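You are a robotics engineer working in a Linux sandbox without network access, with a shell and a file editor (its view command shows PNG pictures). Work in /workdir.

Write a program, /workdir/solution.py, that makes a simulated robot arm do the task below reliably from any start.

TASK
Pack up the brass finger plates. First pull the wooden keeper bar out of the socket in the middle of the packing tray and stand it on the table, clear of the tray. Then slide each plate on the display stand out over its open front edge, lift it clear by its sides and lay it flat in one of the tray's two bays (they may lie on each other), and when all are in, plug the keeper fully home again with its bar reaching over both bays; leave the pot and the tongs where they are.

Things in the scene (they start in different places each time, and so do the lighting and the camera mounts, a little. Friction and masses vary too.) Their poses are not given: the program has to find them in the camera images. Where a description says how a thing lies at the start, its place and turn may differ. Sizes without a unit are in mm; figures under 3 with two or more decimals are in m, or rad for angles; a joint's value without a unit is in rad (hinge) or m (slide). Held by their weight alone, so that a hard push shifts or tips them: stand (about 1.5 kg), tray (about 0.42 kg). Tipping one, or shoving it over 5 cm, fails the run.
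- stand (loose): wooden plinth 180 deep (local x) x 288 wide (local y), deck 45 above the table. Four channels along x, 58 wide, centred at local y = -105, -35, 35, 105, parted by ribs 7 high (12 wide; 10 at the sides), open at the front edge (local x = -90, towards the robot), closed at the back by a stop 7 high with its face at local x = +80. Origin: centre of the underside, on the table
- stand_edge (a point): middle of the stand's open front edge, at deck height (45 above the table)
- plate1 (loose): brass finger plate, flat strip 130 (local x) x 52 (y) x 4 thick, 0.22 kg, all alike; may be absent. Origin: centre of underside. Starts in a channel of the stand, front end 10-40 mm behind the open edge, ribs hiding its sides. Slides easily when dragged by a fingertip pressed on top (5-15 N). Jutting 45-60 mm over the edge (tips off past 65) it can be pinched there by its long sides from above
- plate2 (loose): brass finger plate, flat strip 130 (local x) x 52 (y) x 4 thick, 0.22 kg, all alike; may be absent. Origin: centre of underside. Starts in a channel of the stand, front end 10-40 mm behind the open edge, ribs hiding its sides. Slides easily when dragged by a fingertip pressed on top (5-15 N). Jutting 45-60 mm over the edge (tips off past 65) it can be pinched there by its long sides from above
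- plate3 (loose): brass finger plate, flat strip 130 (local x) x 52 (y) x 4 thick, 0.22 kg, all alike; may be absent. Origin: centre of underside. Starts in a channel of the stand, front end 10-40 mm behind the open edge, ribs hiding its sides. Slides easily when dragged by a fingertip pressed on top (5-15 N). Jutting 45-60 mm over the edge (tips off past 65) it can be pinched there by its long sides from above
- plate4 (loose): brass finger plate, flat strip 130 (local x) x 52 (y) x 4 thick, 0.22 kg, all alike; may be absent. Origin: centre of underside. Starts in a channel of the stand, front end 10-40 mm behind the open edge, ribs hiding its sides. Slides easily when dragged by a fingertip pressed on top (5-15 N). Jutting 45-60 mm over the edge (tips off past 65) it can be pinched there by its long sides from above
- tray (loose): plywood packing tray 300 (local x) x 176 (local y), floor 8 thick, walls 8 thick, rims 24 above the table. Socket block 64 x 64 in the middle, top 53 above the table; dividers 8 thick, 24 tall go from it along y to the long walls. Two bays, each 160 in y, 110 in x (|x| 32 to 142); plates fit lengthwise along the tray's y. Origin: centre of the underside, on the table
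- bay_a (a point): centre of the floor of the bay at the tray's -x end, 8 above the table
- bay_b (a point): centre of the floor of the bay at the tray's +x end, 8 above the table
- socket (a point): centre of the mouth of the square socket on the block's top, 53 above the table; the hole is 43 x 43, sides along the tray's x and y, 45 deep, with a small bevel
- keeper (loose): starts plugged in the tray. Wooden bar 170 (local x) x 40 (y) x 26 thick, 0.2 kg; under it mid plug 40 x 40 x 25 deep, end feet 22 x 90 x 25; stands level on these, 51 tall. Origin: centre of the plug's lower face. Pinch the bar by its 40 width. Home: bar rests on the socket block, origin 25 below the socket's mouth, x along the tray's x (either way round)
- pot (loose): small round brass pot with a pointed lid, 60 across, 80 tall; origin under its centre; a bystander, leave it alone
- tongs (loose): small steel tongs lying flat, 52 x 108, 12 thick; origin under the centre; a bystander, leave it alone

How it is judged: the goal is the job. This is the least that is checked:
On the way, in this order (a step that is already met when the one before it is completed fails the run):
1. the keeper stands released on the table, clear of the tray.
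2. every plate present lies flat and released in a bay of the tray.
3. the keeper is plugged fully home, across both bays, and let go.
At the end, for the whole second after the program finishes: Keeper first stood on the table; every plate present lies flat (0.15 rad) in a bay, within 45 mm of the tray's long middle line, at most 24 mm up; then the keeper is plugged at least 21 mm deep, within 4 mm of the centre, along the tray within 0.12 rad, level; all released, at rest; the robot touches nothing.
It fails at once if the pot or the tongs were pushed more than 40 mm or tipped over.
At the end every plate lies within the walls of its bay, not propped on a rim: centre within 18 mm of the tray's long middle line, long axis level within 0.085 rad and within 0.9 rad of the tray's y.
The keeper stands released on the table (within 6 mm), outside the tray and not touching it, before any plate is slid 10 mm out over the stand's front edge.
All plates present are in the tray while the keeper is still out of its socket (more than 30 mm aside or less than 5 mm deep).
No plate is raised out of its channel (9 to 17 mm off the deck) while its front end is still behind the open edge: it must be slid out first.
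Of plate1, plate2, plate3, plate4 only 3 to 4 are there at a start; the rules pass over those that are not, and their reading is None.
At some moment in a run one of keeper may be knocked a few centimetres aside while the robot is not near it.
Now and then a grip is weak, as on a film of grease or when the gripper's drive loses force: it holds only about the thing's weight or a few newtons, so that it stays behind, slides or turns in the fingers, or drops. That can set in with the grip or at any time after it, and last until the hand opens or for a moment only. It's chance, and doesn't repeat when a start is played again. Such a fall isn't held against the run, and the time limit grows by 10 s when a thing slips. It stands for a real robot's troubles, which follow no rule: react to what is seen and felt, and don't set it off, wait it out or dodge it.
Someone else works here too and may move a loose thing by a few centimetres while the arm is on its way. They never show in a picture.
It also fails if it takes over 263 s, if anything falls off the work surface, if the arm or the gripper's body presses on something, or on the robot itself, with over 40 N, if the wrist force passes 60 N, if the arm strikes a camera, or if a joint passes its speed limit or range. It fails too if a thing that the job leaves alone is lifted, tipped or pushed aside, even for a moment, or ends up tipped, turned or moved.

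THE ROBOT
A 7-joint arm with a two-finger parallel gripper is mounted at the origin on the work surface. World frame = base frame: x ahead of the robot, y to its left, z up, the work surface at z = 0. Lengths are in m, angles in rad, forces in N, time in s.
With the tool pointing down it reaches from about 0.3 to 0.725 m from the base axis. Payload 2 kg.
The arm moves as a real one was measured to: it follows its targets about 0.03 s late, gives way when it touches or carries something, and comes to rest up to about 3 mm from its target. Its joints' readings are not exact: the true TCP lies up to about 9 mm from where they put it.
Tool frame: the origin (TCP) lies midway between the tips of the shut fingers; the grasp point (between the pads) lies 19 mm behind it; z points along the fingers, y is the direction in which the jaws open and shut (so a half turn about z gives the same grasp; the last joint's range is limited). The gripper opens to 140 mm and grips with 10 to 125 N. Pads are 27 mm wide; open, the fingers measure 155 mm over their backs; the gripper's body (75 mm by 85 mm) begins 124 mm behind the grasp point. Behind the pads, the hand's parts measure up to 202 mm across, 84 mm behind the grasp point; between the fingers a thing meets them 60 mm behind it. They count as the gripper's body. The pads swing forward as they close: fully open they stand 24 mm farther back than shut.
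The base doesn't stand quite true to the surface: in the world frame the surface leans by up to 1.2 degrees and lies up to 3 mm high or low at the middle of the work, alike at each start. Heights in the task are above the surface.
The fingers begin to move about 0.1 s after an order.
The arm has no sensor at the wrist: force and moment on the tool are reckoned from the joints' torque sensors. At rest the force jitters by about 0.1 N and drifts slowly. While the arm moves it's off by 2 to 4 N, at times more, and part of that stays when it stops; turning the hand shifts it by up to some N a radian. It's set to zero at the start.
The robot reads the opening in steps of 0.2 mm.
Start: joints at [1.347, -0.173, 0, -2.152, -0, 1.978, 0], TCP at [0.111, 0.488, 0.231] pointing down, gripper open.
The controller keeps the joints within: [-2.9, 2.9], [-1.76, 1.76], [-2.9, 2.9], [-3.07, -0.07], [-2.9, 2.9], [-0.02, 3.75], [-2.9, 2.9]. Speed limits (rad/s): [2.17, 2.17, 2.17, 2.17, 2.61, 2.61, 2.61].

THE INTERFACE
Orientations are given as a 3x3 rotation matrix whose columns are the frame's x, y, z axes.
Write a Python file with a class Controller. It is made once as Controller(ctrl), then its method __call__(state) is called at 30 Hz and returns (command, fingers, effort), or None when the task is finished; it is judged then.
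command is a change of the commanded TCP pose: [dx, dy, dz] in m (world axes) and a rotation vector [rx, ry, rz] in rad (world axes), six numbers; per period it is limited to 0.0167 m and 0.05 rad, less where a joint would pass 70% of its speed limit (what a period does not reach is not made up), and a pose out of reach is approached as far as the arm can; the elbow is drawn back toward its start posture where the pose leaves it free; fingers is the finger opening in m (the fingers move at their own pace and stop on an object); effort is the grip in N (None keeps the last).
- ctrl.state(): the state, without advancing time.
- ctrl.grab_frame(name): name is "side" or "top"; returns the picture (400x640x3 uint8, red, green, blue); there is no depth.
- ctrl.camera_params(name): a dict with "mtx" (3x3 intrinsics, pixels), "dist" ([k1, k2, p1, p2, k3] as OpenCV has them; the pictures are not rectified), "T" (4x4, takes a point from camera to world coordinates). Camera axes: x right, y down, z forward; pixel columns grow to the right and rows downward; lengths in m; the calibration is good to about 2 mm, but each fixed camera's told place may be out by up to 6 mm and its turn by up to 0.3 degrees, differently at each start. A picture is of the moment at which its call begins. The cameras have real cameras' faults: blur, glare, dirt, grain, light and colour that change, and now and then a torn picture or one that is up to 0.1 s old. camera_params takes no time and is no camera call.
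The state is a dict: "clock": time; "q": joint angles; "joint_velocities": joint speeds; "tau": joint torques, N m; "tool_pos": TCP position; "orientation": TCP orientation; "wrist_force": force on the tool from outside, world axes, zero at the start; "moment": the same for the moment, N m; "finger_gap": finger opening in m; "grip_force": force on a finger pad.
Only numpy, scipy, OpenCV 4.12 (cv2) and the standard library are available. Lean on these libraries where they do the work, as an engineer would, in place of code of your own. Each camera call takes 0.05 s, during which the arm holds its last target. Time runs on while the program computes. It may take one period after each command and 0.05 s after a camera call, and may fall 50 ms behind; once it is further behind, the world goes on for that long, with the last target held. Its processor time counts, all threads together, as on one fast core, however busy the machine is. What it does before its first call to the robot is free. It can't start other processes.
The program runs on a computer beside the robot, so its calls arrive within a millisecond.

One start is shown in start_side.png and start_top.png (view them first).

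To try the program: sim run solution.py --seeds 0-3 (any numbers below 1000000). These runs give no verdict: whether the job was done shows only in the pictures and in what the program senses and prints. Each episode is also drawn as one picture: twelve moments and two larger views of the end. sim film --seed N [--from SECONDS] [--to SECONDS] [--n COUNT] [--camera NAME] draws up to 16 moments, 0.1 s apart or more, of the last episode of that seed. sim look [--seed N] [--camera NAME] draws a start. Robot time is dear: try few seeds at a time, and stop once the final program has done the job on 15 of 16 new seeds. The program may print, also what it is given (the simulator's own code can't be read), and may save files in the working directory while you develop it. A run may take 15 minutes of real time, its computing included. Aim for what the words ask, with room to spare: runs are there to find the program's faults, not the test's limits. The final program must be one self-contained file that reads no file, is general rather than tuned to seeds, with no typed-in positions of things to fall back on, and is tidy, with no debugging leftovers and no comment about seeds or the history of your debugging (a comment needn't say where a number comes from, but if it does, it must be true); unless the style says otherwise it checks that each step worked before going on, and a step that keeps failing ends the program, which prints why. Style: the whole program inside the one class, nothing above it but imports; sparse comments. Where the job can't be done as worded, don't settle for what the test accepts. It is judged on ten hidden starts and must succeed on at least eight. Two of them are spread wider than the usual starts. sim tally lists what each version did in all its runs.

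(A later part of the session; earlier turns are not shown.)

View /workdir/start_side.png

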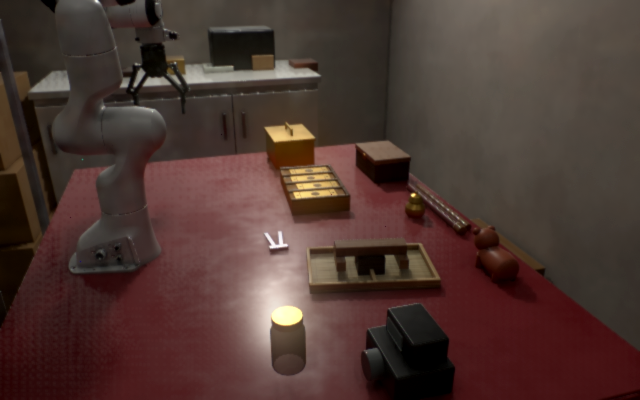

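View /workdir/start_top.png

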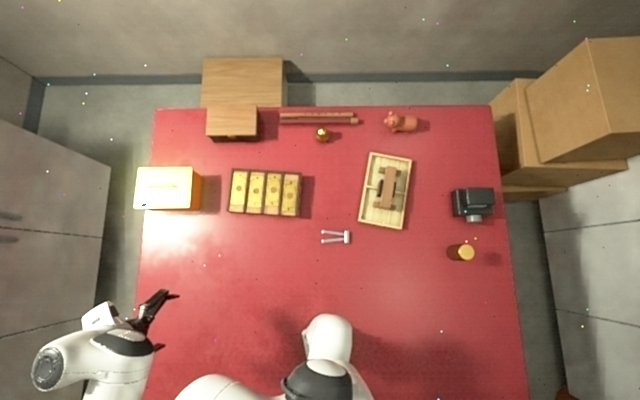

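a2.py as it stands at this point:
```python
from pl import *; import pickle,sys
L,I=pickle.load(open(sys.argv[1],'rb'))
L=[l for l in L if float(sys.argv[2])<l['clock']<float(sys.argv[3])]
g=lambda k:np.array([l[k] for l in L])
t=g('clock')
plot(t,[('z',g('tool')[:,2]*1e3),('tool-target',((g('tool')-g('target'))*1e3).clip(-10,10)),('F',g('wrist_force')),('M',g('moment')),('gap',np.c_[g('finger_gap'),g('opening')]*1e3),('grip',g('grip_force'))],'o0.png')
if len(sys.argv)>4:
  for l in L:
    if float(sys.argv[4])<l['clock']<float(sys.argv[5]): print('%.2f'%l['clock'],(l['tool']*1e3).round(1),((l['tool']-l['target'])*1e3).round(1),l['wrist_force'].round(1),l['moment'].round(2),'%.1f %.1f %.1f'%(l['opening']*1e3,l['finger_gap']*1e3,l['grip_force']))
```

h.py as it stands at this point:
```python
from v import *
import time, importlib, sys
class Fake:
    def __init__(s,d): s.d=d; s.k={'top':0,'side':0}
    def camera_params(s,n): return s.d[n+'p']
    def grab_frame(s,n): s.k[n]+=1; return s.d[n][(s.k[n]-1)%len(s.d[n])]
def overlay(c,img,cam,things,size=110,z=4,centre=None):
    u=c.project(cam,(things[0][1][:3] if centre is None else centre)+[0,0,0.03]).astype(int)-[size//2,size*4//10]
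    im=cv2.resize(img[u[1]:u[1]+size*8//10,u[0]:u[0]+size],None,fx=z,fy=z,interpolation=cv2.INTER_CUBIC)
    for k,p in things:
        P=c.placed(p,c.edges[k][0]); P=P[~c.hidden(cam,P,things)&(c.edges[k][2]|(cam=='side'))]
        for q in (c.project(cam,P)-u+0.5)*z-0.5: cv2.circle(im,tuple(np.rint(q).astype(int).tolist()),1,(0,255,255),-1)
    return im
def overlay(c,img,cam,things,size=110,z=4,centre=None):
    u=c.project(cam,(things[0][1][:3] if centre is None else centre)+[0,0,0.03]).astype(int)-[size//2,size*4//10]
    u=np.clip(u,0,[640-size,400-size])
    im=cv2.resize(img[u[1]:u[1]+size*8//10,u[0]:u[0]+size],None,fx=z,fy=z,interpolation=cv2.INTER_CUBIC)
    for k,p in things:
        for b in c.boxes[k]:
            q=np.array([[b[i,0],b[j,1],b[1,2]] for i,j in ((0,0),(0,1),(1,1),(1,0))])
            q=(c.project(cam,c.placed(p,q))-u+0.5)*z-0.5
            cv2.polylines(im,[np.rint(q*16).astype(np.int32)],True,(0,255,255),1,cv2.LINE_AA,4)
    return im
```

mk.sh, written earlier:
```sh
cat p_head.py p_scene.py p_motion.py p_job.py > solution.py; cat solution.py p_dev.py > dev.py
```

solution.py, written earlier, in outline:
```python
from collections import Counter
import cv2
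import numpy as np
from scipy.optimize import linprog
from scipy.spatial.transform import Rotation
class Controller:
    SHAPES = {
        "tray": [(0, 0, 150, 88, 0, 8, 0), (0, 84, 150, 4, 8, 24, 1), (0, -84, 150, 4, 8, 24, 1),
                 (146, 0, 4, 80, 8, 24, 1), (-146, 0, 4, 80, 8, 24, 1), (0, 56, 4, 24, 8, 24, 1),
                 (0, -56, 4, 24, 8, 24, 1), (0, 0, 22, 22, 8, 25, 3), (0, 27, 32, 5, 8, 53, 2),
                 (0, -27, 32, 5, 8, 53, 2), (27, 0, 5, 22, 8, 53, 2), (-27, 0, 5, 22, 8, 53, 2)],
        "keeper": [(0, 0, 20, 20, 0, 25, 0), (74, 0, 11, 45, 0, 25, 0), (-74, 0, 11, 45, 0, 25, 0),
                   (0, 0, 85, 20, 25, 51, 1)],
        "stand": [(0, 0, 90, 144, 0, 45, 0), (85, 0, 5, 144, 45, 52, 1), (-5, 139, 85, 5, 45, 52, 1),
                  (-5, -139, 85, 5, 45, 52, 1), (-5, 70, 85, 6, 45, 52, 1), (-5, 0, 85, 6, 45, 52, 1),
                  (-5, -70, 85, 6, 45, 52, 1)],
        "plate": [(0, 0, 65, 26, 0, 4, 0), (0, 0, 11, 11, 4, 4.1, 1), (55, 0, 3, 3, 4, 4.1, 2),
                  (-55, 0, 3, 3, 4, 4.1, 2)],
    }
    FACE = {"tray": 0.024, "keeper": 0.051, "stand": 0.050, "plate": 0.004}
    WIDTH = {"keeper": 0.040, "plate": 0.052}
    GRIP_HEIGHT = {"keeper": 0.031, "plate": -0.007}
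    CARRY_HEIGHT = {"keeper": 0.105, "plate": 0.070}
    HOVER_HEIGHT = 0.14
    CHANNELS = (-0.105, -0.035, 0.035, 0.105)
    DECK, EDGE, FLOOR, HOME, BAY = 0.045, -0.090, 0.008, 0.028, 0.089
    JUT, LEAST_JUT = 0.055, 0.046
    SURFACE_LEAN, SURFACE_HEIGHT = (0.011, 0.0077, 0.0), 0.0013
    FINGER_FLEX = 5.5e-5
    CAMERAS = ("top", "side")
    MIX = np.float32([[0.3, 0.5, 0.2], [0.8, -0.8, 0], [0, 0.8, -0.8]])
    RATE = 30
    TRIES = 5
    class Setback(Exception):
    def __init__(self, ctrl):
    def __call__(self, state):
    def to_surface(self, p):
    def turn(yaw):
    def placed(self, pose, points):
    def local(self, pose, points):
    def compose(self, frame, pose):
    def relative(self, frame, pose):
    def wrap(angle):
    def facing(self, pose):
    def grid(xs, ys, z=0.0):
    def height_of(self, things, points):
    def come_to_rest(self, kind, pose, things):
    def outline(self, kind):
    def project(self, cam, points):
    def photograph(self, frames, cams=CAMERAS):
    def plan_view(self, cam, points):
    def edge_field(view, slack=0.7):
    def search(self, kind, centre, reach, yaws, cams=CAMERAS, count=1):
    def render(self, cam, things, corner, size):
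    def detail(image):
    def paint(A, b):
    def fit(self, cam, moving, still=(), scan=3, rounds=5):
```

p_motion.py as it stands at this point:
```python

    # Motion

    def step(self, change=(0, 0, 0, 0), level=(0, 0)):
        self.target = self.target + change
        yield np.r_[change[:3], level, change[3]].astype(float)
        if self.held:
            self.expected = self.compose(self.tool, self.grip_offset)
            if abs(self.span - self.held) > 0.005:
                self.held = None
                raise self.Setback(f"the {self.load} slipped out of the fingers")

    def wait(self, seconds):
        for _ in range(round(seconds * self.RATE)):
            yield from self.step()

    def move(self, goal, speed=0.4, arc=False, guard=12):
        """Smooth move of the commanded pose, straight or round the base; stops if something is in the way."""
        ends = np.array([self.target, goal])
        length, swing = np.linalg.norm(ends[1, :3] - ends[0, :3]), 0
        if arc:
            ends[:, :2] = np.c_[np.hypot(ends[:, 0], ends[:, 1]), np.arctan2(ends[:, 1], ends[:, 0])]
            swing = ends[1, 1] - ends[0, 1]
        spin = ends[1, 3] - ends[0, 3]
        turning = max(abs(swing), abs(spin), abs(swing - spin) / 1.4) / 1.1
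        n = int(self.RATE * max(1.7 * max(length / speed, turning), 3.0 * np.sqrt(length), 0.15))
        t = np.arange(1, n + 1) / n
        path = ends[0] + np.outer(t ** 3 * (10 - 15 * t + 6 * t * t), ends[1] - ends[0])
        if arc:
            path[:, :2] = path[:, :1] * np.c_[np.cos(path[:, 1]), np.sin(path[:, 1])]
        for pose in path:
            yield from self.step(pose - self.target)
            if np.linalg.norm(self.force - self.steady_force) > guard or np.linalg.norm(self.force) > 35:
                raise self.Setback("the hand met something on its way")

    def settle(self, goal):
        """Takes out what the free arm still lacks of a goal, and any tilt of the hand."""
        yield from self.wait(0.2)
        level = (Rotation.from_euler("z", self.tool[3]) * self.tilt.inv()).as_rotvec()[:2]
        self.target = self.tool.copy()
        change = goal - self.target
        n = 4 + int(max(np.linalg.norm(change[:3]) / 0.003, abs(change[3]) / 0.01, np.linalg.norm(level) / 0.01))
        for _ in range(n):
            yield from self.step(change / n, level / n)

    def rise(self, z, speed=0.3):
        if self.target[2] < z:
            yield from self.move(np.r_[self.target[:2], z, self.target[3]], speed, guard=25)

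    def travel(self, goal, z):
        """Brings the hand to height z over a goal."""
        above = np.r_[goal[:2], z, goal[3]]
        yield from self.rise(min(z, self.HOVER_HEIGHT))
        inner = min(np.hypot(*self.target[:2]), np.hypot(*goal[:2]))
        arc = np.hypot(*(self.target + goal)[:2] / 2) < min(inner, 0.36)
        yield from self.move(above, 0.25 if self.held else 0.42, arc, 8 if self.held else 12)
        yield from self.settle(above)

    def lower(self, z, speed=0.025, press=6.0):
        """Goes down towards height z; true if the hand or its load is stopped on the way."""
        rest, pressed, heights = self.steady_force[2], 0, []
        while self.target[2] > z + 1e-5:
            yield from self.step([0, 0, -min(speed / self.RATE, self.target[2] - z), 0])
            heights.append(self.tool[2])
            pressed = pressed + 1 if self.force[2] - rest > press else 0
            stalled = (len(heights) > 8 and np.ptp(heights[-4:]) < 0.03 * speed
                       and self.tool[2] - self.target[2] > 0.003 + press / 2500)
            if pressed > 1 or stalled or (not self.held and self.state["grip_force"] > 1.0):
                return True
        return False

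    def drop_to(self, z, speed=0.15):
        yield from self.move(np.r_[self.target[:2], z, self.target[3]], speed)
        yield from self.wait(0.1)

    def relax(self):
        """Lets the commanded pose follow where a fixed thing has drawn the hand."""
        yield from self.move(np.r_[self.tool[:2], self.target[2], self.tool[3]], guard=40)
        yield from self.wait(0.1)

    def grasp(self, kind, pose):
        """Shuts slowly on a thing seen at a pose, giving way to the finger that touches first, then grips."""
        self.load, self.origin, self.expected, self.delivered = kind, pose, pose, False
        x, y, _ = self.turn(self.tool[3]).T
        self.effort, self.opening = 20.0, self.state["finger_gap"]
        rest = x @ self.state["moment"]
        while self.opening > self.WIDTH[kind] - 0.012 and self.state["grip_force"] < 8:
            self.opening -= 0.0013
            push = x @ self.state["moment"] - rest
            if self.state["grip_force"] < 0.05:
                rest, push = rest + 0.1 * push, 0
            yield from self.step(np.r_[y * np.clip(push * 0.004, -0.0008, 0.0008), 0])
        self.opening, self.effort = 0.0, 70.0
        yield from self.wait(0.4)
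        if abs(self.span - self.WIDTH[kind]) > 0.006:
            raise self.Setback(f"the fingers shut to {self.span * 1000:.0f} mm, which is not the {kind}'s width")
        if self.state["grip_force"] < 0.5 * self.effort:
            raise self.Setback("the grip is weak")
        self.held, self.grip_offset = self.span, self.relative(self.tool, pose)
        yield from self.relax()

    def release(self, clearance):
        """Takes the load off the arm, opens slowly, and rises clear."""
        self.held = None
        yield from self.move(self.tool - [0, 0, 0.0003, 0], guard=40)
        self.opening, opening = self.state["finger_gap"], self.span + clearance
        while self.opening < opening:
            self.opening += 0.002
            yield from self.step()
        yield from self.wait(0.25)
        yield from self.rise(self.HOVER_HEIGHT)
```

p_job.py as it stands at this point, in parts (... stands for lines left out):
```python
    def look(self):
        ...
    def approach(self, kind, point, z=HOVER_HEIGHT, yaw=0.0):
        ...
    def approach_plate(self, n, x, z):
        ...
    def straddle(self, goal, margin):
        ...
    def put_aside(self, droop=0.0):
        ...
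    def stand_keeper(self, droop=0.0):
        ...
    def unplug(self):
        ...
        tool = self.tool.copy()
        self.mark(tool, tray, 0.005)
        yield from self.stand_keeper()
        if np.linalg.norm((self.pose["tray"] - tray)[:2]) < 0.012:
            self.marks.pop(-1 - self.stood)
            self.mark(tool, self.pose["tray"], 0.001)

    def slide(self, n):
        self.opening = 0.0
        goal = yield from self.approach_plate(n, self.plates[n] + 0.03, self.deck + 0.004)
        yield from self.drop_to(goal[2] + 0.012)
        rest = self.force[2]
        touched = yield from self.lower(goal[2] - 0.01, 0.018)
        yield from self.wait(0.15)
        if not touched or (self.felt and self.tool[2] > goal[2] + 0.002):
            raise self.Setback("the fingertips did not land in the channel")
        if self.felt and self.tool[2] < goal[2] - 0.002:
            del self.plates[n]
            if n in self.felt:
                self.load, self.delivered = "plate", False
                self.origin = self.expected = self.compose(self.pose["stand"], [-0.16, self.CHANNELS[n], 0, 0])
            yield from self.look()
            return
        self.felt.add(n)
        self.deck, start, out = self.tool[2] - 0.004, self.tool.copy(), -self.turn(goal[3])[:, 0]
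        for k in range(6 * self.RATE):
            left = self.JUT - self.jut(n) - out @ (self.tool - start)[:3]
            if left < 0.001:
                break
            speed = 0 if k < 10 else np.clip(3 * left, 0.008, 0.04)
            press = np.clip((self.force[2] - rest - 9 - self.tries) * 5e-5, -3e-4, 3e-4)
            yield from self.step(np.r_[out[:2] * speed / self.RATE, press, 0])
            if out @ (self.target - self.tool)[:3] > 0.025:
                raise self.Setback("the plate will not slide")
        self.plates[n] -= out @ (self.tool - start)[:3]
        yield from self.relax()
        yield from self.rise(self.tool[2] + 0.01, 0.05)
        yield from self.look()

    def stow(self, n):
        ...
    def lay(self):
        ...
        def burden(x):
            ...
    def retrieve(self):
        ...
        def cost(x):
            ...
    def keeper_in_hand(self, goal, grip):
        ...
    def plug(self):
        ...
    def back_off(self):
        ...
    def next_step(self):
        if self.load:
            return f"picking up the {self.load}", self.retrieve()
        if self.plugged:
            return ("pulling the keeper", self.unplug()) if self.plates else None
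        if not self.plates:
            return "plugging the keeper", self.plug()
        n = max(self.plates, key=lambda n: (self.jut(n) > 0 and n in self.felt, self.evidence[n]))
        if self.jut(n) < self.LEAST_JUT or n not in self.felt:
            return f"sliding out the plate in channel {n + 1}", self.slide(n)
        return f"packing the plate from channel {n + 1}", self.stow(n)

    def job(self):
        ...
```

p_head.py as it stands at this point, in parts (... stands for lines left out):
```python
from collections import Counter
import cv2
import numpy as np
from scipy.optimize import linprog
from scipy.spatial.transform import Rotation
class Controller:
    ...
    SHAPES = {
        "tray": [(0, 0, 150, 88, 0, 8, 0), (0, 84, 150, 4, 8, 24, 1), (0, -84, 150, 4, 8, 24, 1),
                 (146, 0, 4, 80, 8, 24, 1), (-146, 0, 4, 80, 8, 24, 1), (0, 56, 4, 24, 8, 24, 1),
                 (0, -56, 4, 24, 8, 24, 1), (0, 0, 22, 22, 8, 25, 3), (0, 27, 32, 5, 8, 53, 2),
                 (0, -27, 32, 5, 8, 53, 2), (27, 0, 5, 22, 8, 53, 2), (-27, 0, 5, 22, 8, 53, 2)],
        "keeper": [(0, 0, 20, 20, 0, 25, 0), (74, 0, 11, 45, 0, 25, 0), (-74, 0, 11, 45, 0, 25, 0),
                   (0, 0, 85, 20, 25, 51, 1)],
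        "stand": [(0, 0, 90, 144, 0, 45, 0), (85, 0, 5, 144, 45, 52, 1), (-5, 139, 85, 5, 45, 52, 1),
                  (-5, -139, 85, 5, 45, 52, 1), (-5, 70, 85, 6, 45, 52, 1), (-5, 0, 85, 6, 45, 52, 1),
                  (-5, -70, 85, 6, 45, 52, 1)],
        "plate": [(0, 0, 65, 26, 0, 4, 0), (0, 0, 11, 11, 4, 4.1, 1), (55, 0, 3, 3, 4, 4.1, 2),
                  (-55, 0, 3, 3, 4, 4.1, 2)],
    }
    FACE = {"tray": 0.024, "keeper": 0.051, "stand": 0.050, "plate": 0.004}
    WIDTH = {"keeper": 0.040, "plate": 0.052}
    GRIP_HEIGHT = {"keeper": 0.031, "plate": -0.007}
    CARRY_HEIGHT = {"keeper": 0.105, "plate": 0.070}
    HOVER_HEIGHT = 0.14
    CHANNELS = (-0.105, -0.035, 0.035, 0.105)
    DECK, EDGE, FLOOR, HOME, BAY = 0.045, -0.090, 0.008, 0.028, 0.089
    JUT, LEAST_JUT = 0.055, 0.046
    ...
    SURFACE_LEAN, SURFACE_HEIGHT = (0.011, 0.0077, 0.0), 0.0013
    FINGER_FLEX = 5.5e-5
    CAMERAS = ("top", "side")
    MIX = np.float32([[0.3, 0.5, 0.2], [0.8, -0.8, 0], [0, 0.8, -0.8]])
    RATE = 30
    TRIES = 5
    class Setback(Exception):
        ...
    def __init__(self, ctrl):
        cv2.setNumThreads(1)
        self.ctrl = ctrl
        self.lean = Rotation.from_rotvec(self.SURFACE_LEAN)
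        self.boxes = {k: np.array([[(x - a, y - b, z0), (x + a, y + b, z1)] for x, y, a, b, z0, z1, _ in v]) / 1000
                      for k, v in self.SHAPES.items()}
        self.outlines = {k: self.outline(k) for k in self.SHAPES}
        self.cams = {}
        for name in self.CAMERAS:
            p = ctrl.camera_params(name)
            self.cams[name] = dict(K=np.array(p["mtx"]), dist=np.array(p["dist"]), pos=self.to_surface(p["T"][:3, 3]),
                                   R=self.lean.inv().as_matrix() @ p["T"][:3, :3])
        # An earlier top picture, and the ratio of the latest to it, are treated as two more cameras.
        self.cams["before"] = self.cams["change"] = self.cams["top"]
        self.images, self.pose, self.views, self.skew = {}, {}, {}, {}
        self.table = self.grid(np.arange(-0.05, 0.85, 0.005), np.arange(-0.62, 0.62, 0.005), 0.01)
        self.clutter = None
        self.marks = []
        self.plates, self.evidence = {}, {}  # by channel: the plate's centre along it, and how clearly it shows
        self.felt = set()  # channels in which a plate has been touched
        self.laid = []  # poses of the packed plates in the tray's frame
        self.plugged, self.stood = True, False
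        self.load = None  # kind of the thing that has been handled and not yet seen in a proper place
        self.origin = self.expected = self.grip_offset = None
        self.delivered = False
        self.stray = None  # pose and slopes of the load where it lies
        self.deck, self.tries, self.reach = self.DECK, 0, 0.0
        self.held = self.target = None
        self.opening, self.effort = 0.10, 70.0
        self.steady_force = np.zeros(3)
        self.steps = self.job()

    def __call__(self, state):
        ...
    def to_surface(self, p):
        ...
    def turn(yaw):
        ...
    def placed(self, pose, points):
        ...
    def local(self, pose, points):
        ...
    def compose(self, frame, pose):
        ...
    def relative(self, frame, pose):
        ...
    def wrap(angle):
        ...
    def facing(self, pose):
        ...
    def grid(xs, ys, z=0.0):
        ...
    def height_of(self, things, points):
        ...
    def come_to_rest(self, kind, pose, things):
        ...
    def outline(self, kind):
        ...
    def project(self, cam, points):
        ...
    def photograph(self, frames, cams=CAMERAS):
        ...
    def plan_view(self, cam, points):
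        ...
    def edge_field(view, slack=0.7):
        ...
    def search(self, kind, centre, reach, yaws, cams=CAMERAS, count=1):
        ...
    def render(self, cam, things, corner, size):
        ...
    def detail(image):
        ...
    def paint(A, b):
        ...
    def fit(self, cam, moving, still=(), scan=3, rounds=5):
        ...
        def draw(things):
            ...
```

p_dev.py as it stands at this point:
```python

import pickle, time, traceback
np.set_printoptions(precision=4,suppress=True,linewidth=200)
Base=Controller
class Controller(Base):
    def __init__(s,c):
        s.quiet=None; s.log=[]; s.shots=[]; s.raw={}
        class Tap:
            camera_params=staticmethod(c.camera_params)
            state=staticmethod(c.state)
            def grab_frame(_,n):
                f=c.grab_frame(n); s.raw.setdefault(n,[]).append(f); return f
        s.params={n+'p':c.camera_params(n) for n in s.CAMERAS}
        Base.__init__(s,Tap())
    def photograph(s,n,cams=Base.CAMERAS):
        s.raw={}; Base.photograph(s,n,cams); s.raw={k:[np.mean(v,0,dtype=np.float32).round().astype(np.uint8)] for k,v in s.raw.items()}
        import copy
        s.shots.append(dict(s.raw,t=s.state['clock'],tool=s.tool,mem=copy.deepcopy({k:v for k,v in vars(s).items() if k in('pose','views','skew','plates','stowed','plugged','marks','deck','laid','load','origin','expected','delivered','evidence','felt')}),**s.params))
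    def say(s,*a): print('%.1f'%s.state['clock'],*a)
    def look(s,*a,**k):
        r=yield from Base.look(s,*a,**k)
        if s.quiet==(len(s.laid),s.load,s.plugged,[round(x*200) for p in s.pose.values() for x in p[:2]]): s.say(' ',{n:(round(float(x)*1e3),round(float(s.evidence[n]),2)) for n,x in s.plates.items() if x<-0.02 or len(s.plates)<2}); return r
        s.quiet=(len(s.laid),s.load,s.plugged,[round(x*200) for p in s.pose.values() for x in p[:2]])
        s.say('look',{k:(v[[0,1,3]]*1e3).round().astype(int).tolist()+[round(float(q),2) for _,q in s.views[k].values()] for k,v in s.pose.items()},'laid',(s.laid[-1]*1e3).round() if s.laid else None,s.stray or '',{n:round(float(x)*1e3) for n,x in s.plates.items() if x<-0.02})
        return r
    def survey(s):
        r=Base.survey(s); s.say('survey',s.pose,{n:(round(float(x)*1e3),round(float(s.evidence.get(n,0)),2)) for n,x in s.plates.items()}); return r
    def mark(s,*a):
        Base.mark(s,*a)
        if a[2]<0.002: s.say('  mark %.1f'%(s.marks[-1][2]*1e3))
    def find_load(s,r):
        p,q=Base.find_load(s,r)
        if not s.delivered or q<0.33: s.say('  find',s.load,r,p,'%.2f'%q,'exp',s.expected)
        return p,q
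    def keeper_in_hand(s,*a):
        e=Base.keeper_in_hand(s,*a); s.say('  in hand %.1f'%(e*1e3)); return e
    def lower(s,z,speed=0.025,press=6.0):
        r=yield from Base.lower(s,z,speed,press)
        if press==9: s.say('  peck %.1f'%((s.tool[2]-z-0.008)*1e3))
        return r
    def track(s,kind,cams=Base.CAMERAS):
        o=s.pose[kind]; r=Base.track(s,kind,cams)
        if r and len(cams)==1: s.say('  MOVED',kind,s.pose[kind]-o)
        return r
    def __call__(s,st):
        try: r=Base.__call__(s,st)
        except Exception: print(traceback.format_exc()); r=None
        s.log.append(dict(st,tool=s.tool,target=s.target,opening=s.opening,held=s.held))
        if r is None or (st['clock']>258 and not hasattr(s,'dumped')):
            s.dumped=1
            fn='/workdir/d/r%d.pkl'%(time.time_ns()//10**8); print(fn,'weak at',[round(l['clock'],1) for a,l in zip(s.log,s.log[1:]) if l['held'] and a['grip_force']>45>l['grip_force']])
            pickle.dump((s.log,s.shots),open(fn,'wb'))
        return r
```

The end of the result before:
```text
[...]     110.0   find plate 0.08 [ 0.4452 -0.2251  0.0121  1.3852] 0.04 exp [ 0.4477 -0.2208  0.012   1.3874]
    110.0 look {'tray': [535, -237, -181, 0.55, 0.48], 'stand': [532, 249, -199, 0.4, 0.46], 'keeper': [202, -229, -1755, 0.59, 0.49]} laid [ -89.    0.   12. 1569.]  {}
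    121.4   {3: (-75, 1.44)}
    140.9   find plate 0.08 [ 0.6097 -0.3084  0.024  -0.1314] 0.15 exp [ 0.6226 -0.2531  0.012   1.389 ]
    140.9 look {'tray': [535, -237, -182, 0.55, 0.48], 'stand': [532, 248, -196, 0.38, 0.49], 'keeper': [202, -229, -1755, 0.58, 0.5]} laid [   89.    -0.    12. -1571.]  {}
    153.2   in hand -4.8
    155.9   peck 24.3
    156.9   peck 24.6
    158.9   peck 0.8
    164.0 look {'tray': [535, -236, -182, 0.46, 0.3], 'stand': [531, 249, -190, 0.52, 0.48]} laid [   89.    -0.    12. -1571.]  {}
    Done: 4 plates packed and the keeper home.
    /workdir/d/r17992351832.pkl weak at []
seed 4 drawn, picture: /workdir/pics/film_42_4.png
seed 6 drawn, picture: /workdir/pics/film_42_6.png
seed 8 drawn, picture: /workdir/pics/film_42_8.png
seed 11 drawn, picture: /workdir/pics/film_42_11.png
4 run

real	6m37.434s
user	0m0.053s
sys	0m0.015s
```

```bash
cd /workdir; cat > a5.py <<'E'
import pickle,glob,numpy as np,sys
np.set_printoptions(precision=1,suppress=True,linewidth=220)
for fn in sorted(glob.glob('old/r*.pkl')+glob.glob('d/r*.pkl')):
    L,I=pickle.load(open(fn,'rb')); g=lambda k:np.array([l[k] for l in L]); t=g('clock'); T=g('tool')
    m=g('grip_force')>45; e=np.flatnonzero(np.diff(m.astype(int))); G=[(a,b) for a,b in zip(e[::2],e[1::2]) if b-a>40]
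    K=[(a,b) for a,b in G if L[a+10]['finger_gap']<0.042]; P=[(a,b) for a,b in G if L[a+10]['finger_gap']>0.042]
    if len(K)!=2: continue
    after=lambda tt:[s for s in I if s['t']>tt][0]['mem']['pose']
    looks=[s for s in I if 'top' in s]
    ax=lambda p:(np.array([np.cos(p[3]),np.sin(p[3])]),np.array([-np.sin(p[3]),np.cos(p[3])]))
    r1,r2,r3,r4=T[K[0][0]+17],T[K[0][1]],T[K[1][0]+17],T[K[1][1]]
    p=after([s['t'] for s in looks if s['t']>t[K[0][1]]][0]); tr,k=p['tray'],p['keeper']
    u1,v1=ax(r1);u2,v2=ax(r2); s=np.sign(r2[3]-r1[3])
    m1=v1@(r1-tr)[:2]; m2=v2@(r2-k)[:2]; D=u1@(r1-tr)[:2]-u2@(r2-k)[:2]
    p2=[x for x in I if x['t']<t[K[1][0]]][-1]['mem']['pose']; t2,k2=p2['tray'],p2['keeper']; u3,v3=ax(r3)
    mem=u1@(r1-tr)[:2]-u2@(r2-k)[:2]+u3@(r3-k2)[:2]
    print(fn[-10:],s,'m1 m2 D dy',np.array([m1,m2,D,(m1+m2+s*D)/2])*1e3,'final lat',round((v1@(r4-t2)[:2]-m1)*1e3,1),'along-mem',round((u1@(r4-t2)[:2]-mem)*1e3,1),'laid',[(x[:2]*1e3).round().tolist() for x in I[-1]['mem'].get('laid',[])][:2])
E
python3 a5.py; python3 a2.py d/r17992352088.pkl 33 50 40.0 40.1; cat > a3.py <<'E'
import pickle,sys,cv2,numpy as np
from h import *; from solution import Controller
ims=[]
for fn in sys.argv[1:]:
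    L,I=pickle.load(open(fn,'rb')); S=[s for s in I if 'top' in s]; c=Controller(Fake(S[0])); tr=S[-1]['mem']['pose']['tray']
    P=c.placed(tr,c.grid(np.arange(0.17,-0.17,-0.001),np.arange(0.11,-0.11,-0.001),0.016)); row=[]
    for s in (S[-2],S[-1]):
        c.images['top']=s['top'][0]; row.append(c.plan_view('top',P))
    ims.append(np.vstack([np.hstack(row),overlay(c,S[-1]['side'][0],'side',[],147,3,tr[:3])[60:300,:440]]))
while len(ims)%4: ims.append(ims[0]*0)
cv2.imwrite('o1.png',np.vstack([np.hstack(ims[i:i+4]) for i in range(0,len(ims),4)])[...,::-1])
E
python3 a3.py d/r17992352088.pkl d/r17992351634.pkl d/r17992351294.pkl d/r17992351832.pkl
```

View /workdir/o1.png

```text
351294.pkl 1.0 m1 m2 D dy [-0.8 -0.   2.1  0.6] final lat -2.3 along-mem 1.1 laid [[-88.0, -3.0], [89.0, -2.0]]
351832.pkl -1.0 m1 m2 D dy [-3.9  3.2  4.1 -2.4] final lat -2.4 along-mem -0.3 laid [[-89.0, -9.0], [89.0, 0.0]]
352088.pkl -1.0 m1 m2 D dy [-4.6  1.2  4.1 -3.8] final lat -2.8 along-mem -1.8 laid [[-89.0, -12.0], [86.0, -7.0]]
286338.pkl 1.0 m1 m2 D dy [-14.7  -5.3  19.4  -0.3] final lat -0.8 along-mem -1.1 laid []
286706.pkl -1.0 m1 m2 D dy [ -5.3  -9.1 -12.5  -1. ] final lat -1.4 along-mem -2.1 laid []
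286824.pkl 1.0 m1 m2 D dy [-1.3  1.6  0.4  0.4] final lat -0.6 along-mem -0.5 laid []
40.02 [ 477.7  451.7   63.2 -433.8] [-0.7  0.5 -3.1 -1.1] [ 1.6  5.4 -0.4] [ 0.89 -0.07 -0.3 ] 0.0 47.7 70.5
40.05 [ 477.6  451.6   65.3 -433.8] [-0.9  0.4 -2.3 -1.1] [ 1.8  5.3 -0.3] [ 0.85 -0.08 -0.29] 0.0 47.7 70.5
40.08 [ 477.5  451.5   67.  -433.8] [-0.9  0.3 -1.7 -1.1] [ 2.4  5.3 -1. ] [ 0.87 -0.22 -0.3 ] 0.0 47.7 70.5
```

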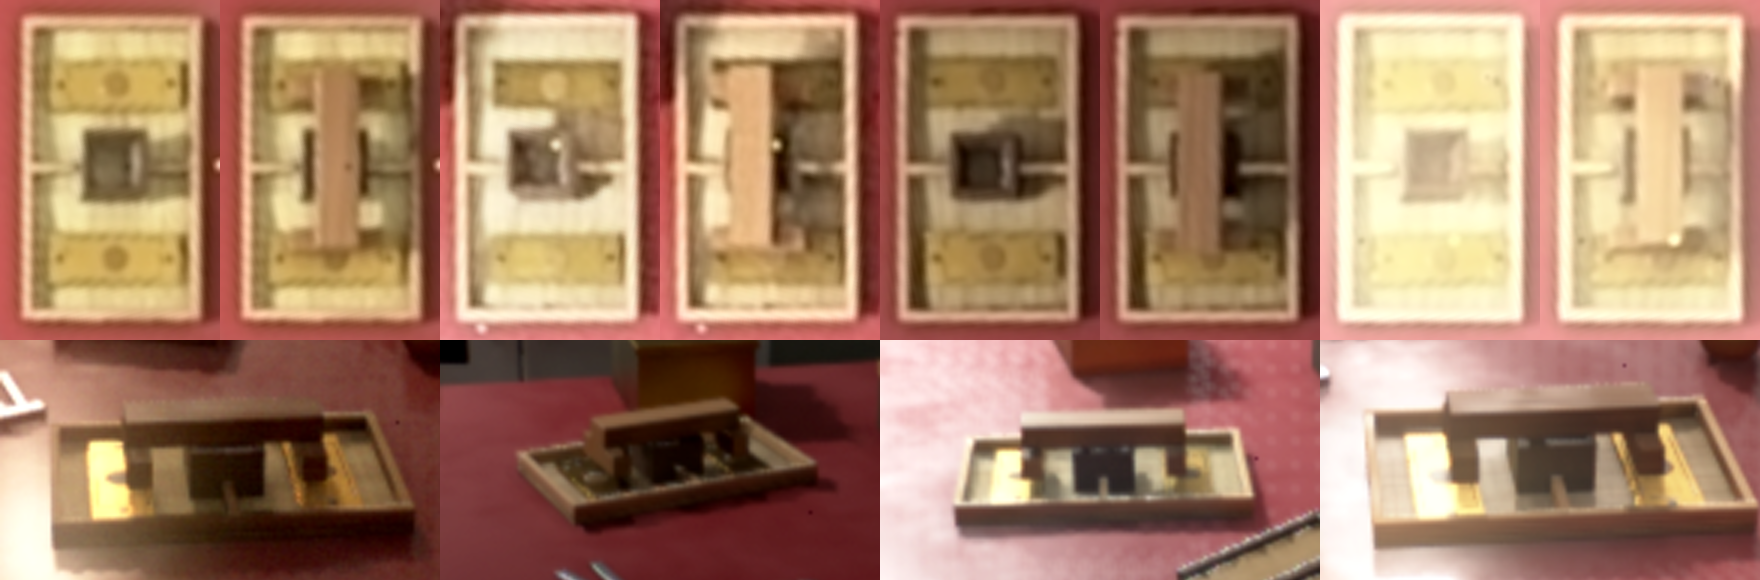

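```bash
cd /workdir; python3 - <<'E'
s=open('p_motion.py').read()
a=s.index("    def lower"); b=s.index("    def drop_to")
s=s[:a]+'''    def probe(self, way, distance, speed, press, lag):
        """Creeps along a direction; true if the hand or its load is stopped by a force, or lags and stands still."""
        rest, pressed, progress = self.steady_force @ way, 0, []
        n = max(int(distance / speed * self.RATE), 1)
        for _ in range(n):
            yield from self.step(np.r_[way * max(distance, 0) / n, 0])
            progress.append(self.tool[:3] @ way)
            pressed = pressed + 1 if rest - self.force @ way > press else 0
            stalled = len(progress) > 8 and np.ptp(progress[-4:]) < 0.03 * speed
            if pressed > 1 or (stalled and self.target[:3] @ way - progress[-1] > lag):
                return True
            if not self.held and self.state["grip_force"] > 1.0:
                return True
        return False

    def lower(self, z, speed=0.025, press=6.0):
        return self.probe(np.array([0, 0, -1.0]), self.target[2] - z, speed, press, 0.003 + press / 2500)

'''+s[b:]
open('p_motion.py','w').write(s)
s=open('p_scene.py').read()
a=s.index("    def mark")
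s=s[:a]+'''    def mark(self, tool, seen, doubt, axis=1):
        """Notes the arm's offset from the cameras along a tool axis. A pinch tells it across the jaws."""
        way = self.turn(tool[3])[:2, axis]
        self.marks.append((seen[:2].copy(), way, way @ (tool - seen)[:2], doubt))

    def aim(self, pose, point, yaw=0.0):
        """Tool pose for a point of a seen thing. The offset is fitted as a shift and a small turn, near marks first."""
        goal = np.r_[self.placed(pose, point), pose[3] + yaw]
        rows = list(np.eye(3, 4) / 0.012)
        for place, way, offset, doubt in self.marks:
            dx, dy = place - goal[:2]
            rows.append(np.r_[way, way @ [-dy, dx], offset] / np.hypot(doubt, 0.006 * np.hypot(dx, dy)))
        rows = np.array(rows)
        goal[:2] += np.linalg.lstsq(rows[:, :3], rows[:, 3], rcond=None)[0][:2]
        return goal
'''
open('p_scene.py','w').write(s)
s=open('p_job.py').read()
s=s.replace('''    def slide(self, n):
''','''    def feel_edge(self, n):
        """Touches the stand's front face with the side of the shut fingers, to learn where its edge is."""
        self.opening, contact = 0.0, np.array([self.EDGE - 0.0135, self.CHANNELS[n], 0.028])
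        goal = yield from self.approach("stand", contact - [0.022, 0, 0])
        yield from self.drop_to(0.06)
        if (yield from self.lower(goal[2], 0.04)):
            raise self.Setback("the fingers landed on something")
        yield from self.wait(0.2)
        start = self.target.copy()
        if not (yield from self.probe(self.turn(goal[3])[:, 0], 0.042, 0.015, 6.0, 0.004)):
            raise self.Setback("the stand was not felt")
        self.mark(self.tool, self.compose(self.pose["stand"], [*contact, 0]), 0.001, axis=0)
        self.edge_felt = True
        yield from self.move(start, guard=25)

    def slide(self, n):
''')
s=s.replace('''        if self.jut(n) < self.LEAST_JUT or''','''        if not self.edge_felt:
            return "feeling for the stand", self.feel_edge(n)
        if self.jut(n) < self.LEAST_JUT or''')
open('p_job.py','w').write(s)
s=open('p_head.py').read()
s=s.replace("self.plugged, self.stood = True, False","self.plugged, self.stood, self.edge_felt = True, False, False")
open('p_head.py','w').write(s)
s=open('p_dev.py').read()
s=s.replace("def mark(s,*a):","def mark(s,*a,**k):").replace("Base.mark(s,*a)","pr=s.aim(a[1],[0,0,0])-a[1]; Base.mark(s,*a,**k)").replace("'  mark %.1f'%(s.marks[-1][2]*1e3)","'  mark %.1f predicted %.1f'%(s.marks[-1][2]*1e3,1e3*pr[:2]@s.marks[-1][1])")
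open('p_dev.py','w').write(s)
E
sh mk.sh; mv d/r* old/
# fault-injection wrapper for exercising the recovery code (development only)
cat > p_fault.py <<'E'

Dev=Controller
class Controller(Dev):
    """Opens the hand on purpose at chosen moments, to exercise recovery."""
    def __init__(s,c):
        Dev.__init__(s,c); s.count={'plate':0,'keeper':0}; s.t0=None; s.drop=0
        s.rng=np.random.default_rng(int(abs(s.cams['top']['pos'][0])*1e7)%100000+SALT)
        s.plan={(str(k),int(n)):float(s.rng.uniform(*r)) for k,n,r in PLAN}; print(s.plan)
    def grasp(s,kind,pose):
        yield from Dev.grasp(s,kind,pose)
        s.count[kind]+=1; d=s.plan.get((kind,s.count[kind])); s.t0=None if d is None else s.state['clock']+d
    def __call__(s,st):
        r=Dev.__call__(s,st)
        if s.t0 and st['clock']>s.t0:
            s.t0=None
            if s.held: s.drop=4; s.say('INJECTED DROP',s.load,s.tool)
        if r is not None and s.drop>0:
            s.drop-=1; return r[0],s.WIDTH[s.load]+0.012,r[2]
        return r
E
(cat dev.py; echo "SALT=0; PLAN=[('keeper',1,(0.8,3.0)),('plate',1,(1.0,4.0))]"; cat p_fault.py) > fault.py
time sim run fault.py --seeds 5,9,12,22
```

```text
seed 5: ran (191.81 s, 12.94 s of it while the program computed)
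  peaks (forces smoothed over 0.04 s; joint_speed as a share of its limit): {'wrist_N': 14.66, 'joint_speed': 0.47}; upsets: ['keeper knocked at 32.2 s']
  printed:
    {('keeper', 1): 2.6977002380331467, ('plate', 1): 1.7050732088291345}
    0.0 survey {'tray': array([ 0.5665,  0.2599,  0.    , -0.2311]), 'stand': array([ 0.5343, -0.2558,  0.    , -0.0945])} {0: (11, 2.0), 1: (-16, 0.4), 2: (-1, 2.21), 3: (-8, 2.0)}
    12.0 INJECTED DROP keeper [0.3366 0.2805 0.105  0.9914]
    12 s, pulling the keeper: the keeper slipped out of the fingers
    16.4   find keeper 0.08 [0.2937 0.2857 0.     1.2311] 0.47 exp [0.3072 0.2838 0.0733 1.1388]
    16.4 look {'tray': [566, 260, -234, 0.53, 0.55], 'stand': [534, -256, -94, 0.68, 0.31]} laid None (array([ 0.2937,  0.2857, -0.    ,  1.2311]), array([0., 0.])) {1: -22}
    34.6   {}
    52.9 look {'tray': [567, 260, -234, 0.51, 0.55], 'stand': [534, -256, -94, 0.7, 0.31], 'keeper': [264, 291, 1342, 0.48, 0.54]} laid None  {}
    52.9   mark -5.4 predicted -0.0
    59.5   mark -0.3 predicted 4.1
    71.2   {2: (-78, 1.88)}
    78.9 INJECTED DROP plate [ 0.4319 -0.1389  0.0691  0.1522]
    79 s, packing the plate from channel 3: the plate slipped out of the fingers
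    82.7   find plate 0.08 [ 0.47   -0.0643  0.      0.3768] 0.83 exp [ 0.47   -0.0903  0.0758  0.2678]
    82.7 look {'tray': [566, 261, -233, 0.52, 0.55], 'stand': [534, -256, -93, 0.69, 0.37], 'keeper': [264, 291, 1341, 0.47, 0.54]} laid None (array([ 0.47  , -0.0643, -0.    ,  0.3768]), array([0., 0.])) {1: -22}
    101.6 look {'tray': [566, 261, -232, 0.51, 0.49], 'stand': [534, -256, -93, 0.69, 0.36], 'keeper': [264, 291, 1341, 0.47, 0.54]} laid [ -87.   -0.    8. 1566.]  {}
    113.8   {0: (-79, 2.07)}
    132.9 look {'tray': [566, 261, -234, 0.52, 0.52], 'stand': [534, -256, -92, 0.7, 0.47], 'keeper': [264, 291, 1341, 0.47, 0.54]} laid [   90.    -1.     8. -1562.]  {}
    145.0   {1: (-22, 0.25), 3: (-78, 1.4)}
    161.2   find plate 0.08 [0.4805 0.2799 0.0121 1.341 ] 0.07 exp [0.4799 0.2814 0.012  1.3372]
    161.2 look {'tray': [567, 261, -233, 0.53, 0.52], 'stand': [534, -256, -92, 0.72, 0.53], 'keeper': [264, 291, 1341, 0.47, 0.54]} laid [ -89.    0.   12. 1570.]  {}
    169.6   {}
    180.9   in hand -2.9
    183.8   peck 0.7
    189.0 look {'tray': [566, 260, -231, 0.46, 0.37], 'stand': [534, -256, -92, 0.71, 0.53]} laid [ -89.    0.   12. 1570.]  {}
    Done: 3 plates packed and the keeper home.
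    /workdir/d/r17992356755.pkl weak at [12.2, 79.1]
seed 9: ran (212.64 s, 15.72 s of it while the program computed)
  peaks (forces smoothed over 0.04 s; joint_speed as a share of its limit): {'wrist_N': 14.08, 'joint_speed': 0.47}; upsets: ['keeper knocked at 43.1 s']
  printed:
    {('keeper', 1): 2.6063729078499436, ('plate', 1): 2.349268403548443}
    0.0 survey {'tray': array([ 0.5439, -0.2568,  0.    ,  0.0926]), 'stand': array([0.5588, 0.2368, 0.    , 0.0253])} {0: (-9, 1.75), 1: (-1, 1.84), 2: (-19, 0.83), 3: (-1, 1.27)}
    14.3 INJECTED DROP keeper [ 0.3269 -0.2487  0.1054 -1.0639]
    14 s, pulling the keeper: the keeper slipped out of the fingers
    18.6   find keeper 0.08 [ 0.2827 -0.226   0.     -1.2318] 0.59 exp [ 0.3008 -0.2455  0.0723 -1.2249]
    18.6 look {'tray': [544, -256, 94, 0.57, 0.47], 'stand': [559, 237, 24, 0.56, 0.46]} laid None (array([ 0.2827, -0.226 , -0.    , -1.2318]), array([0., 0.])) {}
    36.5 look {'tray': [544, -256, 94, 0.57, 0.47], 'stand': [559, 237, 25, 0.56, 0.46], 'keeper': [255, -238, -1487, 0.57, 0.47]} laid None  {}
    36.5   mark -10.4 predicted 0.0
    43.3   mark -4.5 predicted -8.6
    54.9 look {'tray': [544, -256, 94, 0.57, 0.47], 'stand': [559, 237, 25, 0.56, 0.5], 'keeper': [217, -269, -1486, 0.58, 0.5]} laid None  {0: -79}
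    63.4 INJECTED DROP plate [ 0.4418 -0.1529  0.0688 -1.144 ]
    64 s, packing the plate from channel 1: the plate slipped out of the fingers
    67.8   find plate 0.08 [ 0.4587 -0.2349  0.0167 -1.3276] 0.43 exp [ 0.4575 -0.2237  0.076  -1.2839]
    67.8 look {'tray': [544, -256, 95, 0.53, 0.38], 'stand': [559, 237, 24, 0.61, 0.5], 'keeper': [217, -269, -1488, 0.57, 0.5]} laid None (array([ 0.4587, -0.2349,  0.0167, -1.3276]), array([-0.1385, -0.    ])) {}
    86.6   {}
    106.2 look {'tray': [544, -256, 94, 0.55, 0.45], 'stand': [559, 237, 24, 0.6, 0.5], 'keeper': [217, -269, -1485, 0.58, 0.5]} laid [  -89.     7.     8. -1549.]  {}
    118.2   {1: (-79, 1.98)}
    136.4 look {'tray': [544, -256, 95, 0.57, 0.48], 'stand': [559, 236, 23, 0.6, 0.55], 'keeper': [217, -269, -1488, 0.57, 0.49]} laid [  88.    4.    8. 1555.]  {}
    148.2   {2: (-21, 0.63), 3: (-80, 1.5)}
    154 s, packing the plate from channel 4: the grip is weak
    157.4   find plate 0.08 [0.5454 0.3332 0.0487 0.0288] 0.06 exp [0.4765 0.3395 0.045  0.0199]
    157.4   {3: (-80, 1.49)}
    176.1   find plate 0.08 [ 0.456  -0.2714  0.0121 -1.5013] 0.15 exp [ 0.4552 -0.2643  0.012   1.665 ]
    176.1 look {'tray': [544, -256, 95, 0.58, 0.5], 'stand': [559, 236, 23, 0.6, 0.6], 'keeper': [217, -269, -1487, 0.57, 0.49]} laid [ -89.    0.   12. 1570.]  {}
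    184.7   {}
    196.3   in hand 3.1
    198.7   peck 24.5
    199.6   peck 24.5
    200.7   peck 24.3
    201.7   peck 24.5
    202.8   peck 24.5
    204.9   peck 0.7
    210.1 look {'tray': [544, -256, 94, 0.45, 0.33], 'stand': [559, 236, 23, 0.58, 0.6]} laid [ -89.    0.   12. 1570.]  {}
    Done: 3 plates packed and the keeper home.
    /workdir/d/r17992357212.pkl weak at [14.4, 63.5]
seed 12: ran (205.15 s, 13.92 s of it while the program computed)
  peaks (forces smoothed over 0.04 s; joint_speed as a share of its limit): {'wrist_N': 13.69, 'joint_speed': 0.46}; upsets: ['keeper knocked at 14.2 s']
  printed:
    {('keeper', 1): 2.149775357673577, ('plate', 1): 1.1872307598476208}
    0.0 survey {'tray': array([ 0.4466,  0.3656,  0.    , -0.1929]), 'stand': array([ 0.5352, -0.214 ,  0.    ,  0.0224])} {0: (7, 2.06), 1: (-6, 2.2), 2: (8, 2.08), 3: (10, 1.87)}
    11.9 INJECTED DROP keeper [0.3337 0.3806 0.1041 0.4061]
    12 s, pulling the keeper: the keeper slipped out of the fingers
    16.9   find keeper 0.08 [0.2757 0.4204 0.0135 0.6672] 0.40 exp [0.2916 0.39   0.0723 0.6113]
    16.9 look {'tray': [447, 367, -204, 0.39, 0.48], 'stand': [535, -214, 23, 0.65, 0.59]} laid None (array([0.2757, 0.4204, 0.0135, 0.6672]), array([ 0.1622, -0.    ])) {}
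    37.0 look {'tray': [447, 367, -200, 0.5, 0.54], 'stand': [535, -214, 22, 0.66, 0.59], 'keeper': [139, 416, 1353, 0.56, 0.55]} laid None  {}
    37.0   mark -4.5 predicted -0.0
    43.4   mark -2.7 predicted 2.2
    55.2   {0: (-79, 2.01)}
    62.1 INJECTED DROP plate [ 0.4204 -0.3257  0.0685  0.0385]
    62 s, packing the plate from channel 1: the plate slipped out of the fingers
    65.7   find plate 0.08 [ 0.3708 -0.3205  0.      0.0526] 0.49 exp [ 0.4576 -0.3107  0.0751  0.0509]
    65.7 look {'tray': [447, 367, -200, 0.44, 0.55], 'stand': [535, -214, 24, 0.66, 0.57], 'keeper': [139, 416, 1353, 0.57, 0.55]} laid None (array([ 0.3708, -0.3205, -0.    ,  0.0526]), array([0., 0.])) {}
    86.7 look {'tray': [447, 368, -198, 0.48, 0.47], 'stand': [535, -214, 23, 0.67, 0.58], 'keeper': [139, 416, 1354, 0.57, 0.56]} laid [  -87.     1.     8. -1559.]  {}
    98.5 look {'tray': [447, 367, -200, 0.48, 0.55], 'stand': [535, -214, 25, 0.65, 0.61], 'keeper': [139, 416, 1353, 0.57, 0.55]} laid [  -87.     1.     8. -1559.]  {1: -78}
    116.7 look {'tray': [448, 368, -199, 0.48, 0.47], 'stand': [535, -214, 23, 0.69, 0.6], 'keeper': [139, 416, 1354, 0.58, 0.55]} laid [  89.    1.    8. 1552.]  {}
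    129.0 look {'tray': [447, 368, -198, 0.51, 0.54], 'stand': [535, -214, 24, 0.68, 0.61], 'keeper': [139, 416, 1353, 0.58, 0.55]} laid [  89.    1.    8. 1552.]  {2: -78}
    146.4   find plate 0.08 [0.354  0.4014 0.0121 1.2888] 0.18 exp [0.3601 0.3851 0.012  1.373 ]
    146.4 look {'tray': [447, 367, -197, 0.48, 0.53], 'stand': [535, -214, 23, 0.71, 0.62], 'keeper': [139, 416, 1353, 0.57, 0.55]} laid [ -89.    0.   12. 1570.]  {}
    158.7 look {'tray': [448, 367, -197, 0.47, 0.54], 'stand': [535, -214, 21, 0.7, 0.62], 'keeper': [139, 416, 1354, 0.57, 0.55]} laid [ -89.    0.   12. 1570.]  {3: -79}
    176.0   find plate 0.08 [0.5328 0.347  0.0121 1.3523] 0.12 exp [0.5348 0.35   0.012  1.3742]
    176.0 look {'tray': [447, 367, -199, 0.48, 0.52], 'stand': [535, -214, 22, 0.72, 0.64], 'keeper': [139, 416, 1354, 0.57, 0.56]} laid [   89.     0.    12. -1568.]  {}
    188.4   in hand 0.7
    190.5   peck 23.9
    191.5   peck 24.0
    192.5   peck 24.0
    193.6   peck 24.2
    194.6   peck 24.0
    196.7   peck 0.4
    202.2 look {'tray': [447, 367, -196, 0.44, 0.35], 'stand': [535, -214, 22, 0.72, 0.64]} laid [   89.     0.    12. -1568.]  {}
    Done: 4 plates packed and the keeper home.
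    /workdir/d/r17992357086.pkl weak at [12.1, 62.2]
seed 22: ran (205.52 s, 13.84 s of it while the program computed)
  peaks (forces smoothed over 0.04 s; joint_speed as a share of its limit): {'wrist_N': 15.17, 'joint_speed': 0.5}
  printed:
    {('keeper', 1): 1.870454611837754, ('plate', 1): 1.2834858862300398}
    0.0 survey {'tray': array([ 0.6121,  0.1556,  0.    , -0.0232]), 'stand': array([ 0.5474, -0.32  ,  0.    , -0.2764])} {0: (-6, 2.04), 1: (7, 2.13), 2: (-2, 2.02), 3: (-6, 2.24)}
    9 s, pulling the keeper: the grip is weak
    13.5 look {'tray': [611, 156, -25, 0.43, 0.31], 'stand': [548, -320, -276, 0.68, 0.55]} laid None  {}
    23.2 INJECTED DROP keeper [0.5573 0.1561 0.1051 0.2876]
    23 s, pulling the keeper: the keeper slipped out of the fingers
    27.4   find keeper 0.08 [0.4792 0.1734 0.024  0.6583] 0.26 exp [0.5258 0.1585 0.0732 0.4612]
    27.4 look {'tray': [610, 156, -19, 0.36, 0.29], 'stand': [548, -320, -277, 0.69, 0.55]} laid None (array([0.4792, 0.1734, 0.024 , 0.6583]), array([-0., -0.])) {}
    45.3 look {'tray': [611, 156, -26, 0.53, 0.57], 'stand': [548, -320, -276, 0.68, 0.55], 'keeper': [329, 170, 1550, 0.5, 0.51]} laid None  {}
    45.3   mark -2.5 predicted 0.0
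    52.5   mark -0.4 predicted 2.2
    64.3   {1: (-80, 1.67)}
    71.5 INJECTED DROP plate [ 0.4286 -0.3102  0.0686 -0.2072]
    72 s, packing the plate from channel 2: the plate slipped out of the fingers
    75.1   find plate 0.08 [ 0.3914 -0.2533  0.     -0.5055] 0.76 exp [ 0.4689 -0.2955  0.0757 -0.1343]
    75.1 look {'tray': [611, 156, -27, 0.54, 0.57], 'stand': [548, -320, -275, 0.67, 0.57], 'keeper': [329, 170, 1550, 0.49, 0.52]} laid None (array([ 0.3914, -0.2533, -0.    , -0.5055]), array([0., 0.])) {}
    94.2 look {'tray': [611, 156, -25, 0.5, 0.5], 'stand': [548, -320, -276, 0.69, 0.57], 'keeper': [329, 170, 1550, 0.5, 0.51]} laid [  -88.     1.     8. -1570.]  {}
    105.9   {0: (-80, 1.77)}
    124.8 look {'tray': [611, 156, -27, 0.52, 0.49], 'stand': [548, -320, -274, 0.69, 0.58], 'keeper': [329, 170, 1550, 0.49, 0.51]} laid [  88.    1.    8. 1560.]  {}
    136.8   {2: (-80, 1.55)}
    153.2   find plate 0.08 [0.5224 0.1576 0.0121 1.5535] 0.29 exp [0.522  0.1585 0.012  1.5447]
    153.2 look {'tray': [611, 156, -25, 0.54, 0.57], 'stand': [548, -320, -276, 0.72, 0.6], 'keeper': [329, 170, 1550, 0.52, 0.52]} laid [ -89.   -0.   12. 1570.]  {}
    165.2   {3: (-80, 1.52)}
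    183.2   find plate 0.08 [0.6844 0.2028 0.035  0.0211] 0.09 exp [0.7001 0.154  0.012  1.5451]
    183.2 look {'tray': [611, 156, -27, 0.52, 0.56], 'stand': [548, -320, -275, 0.72, 0.63], 'keeper': [329, 170, 1550, 0.5, 0.51]} laid [   89.     0.    12. -1570.]  {}
    194.6   in hand -2.2
    197.7   peck 0.8
    202.7 look {'tray': [610, 157, -26, 0.46, 0.34], 'stand': [548, -320, -275, 0.72, 0.63]} laid [   89.     0.    12. -1570.]  {}
    Done: 4 plates packed and the keeper home.
    /workdir/d/r17992357222.pkl weak at [23.4, 71.6]
seed 5 drawn, picture: /workdir/pics/film_46_5.png
seed 9 drawn, picture: /workdir/pics/film_46_9.png
seed 12 drawn, picture: /workdir/pics/film_46_12.png
seed 22 drawn, picture: /workdir/pics/film_46_22.png
4 run

real	6m55.001s
user	0m0.069s
sys	0m0.009s
```

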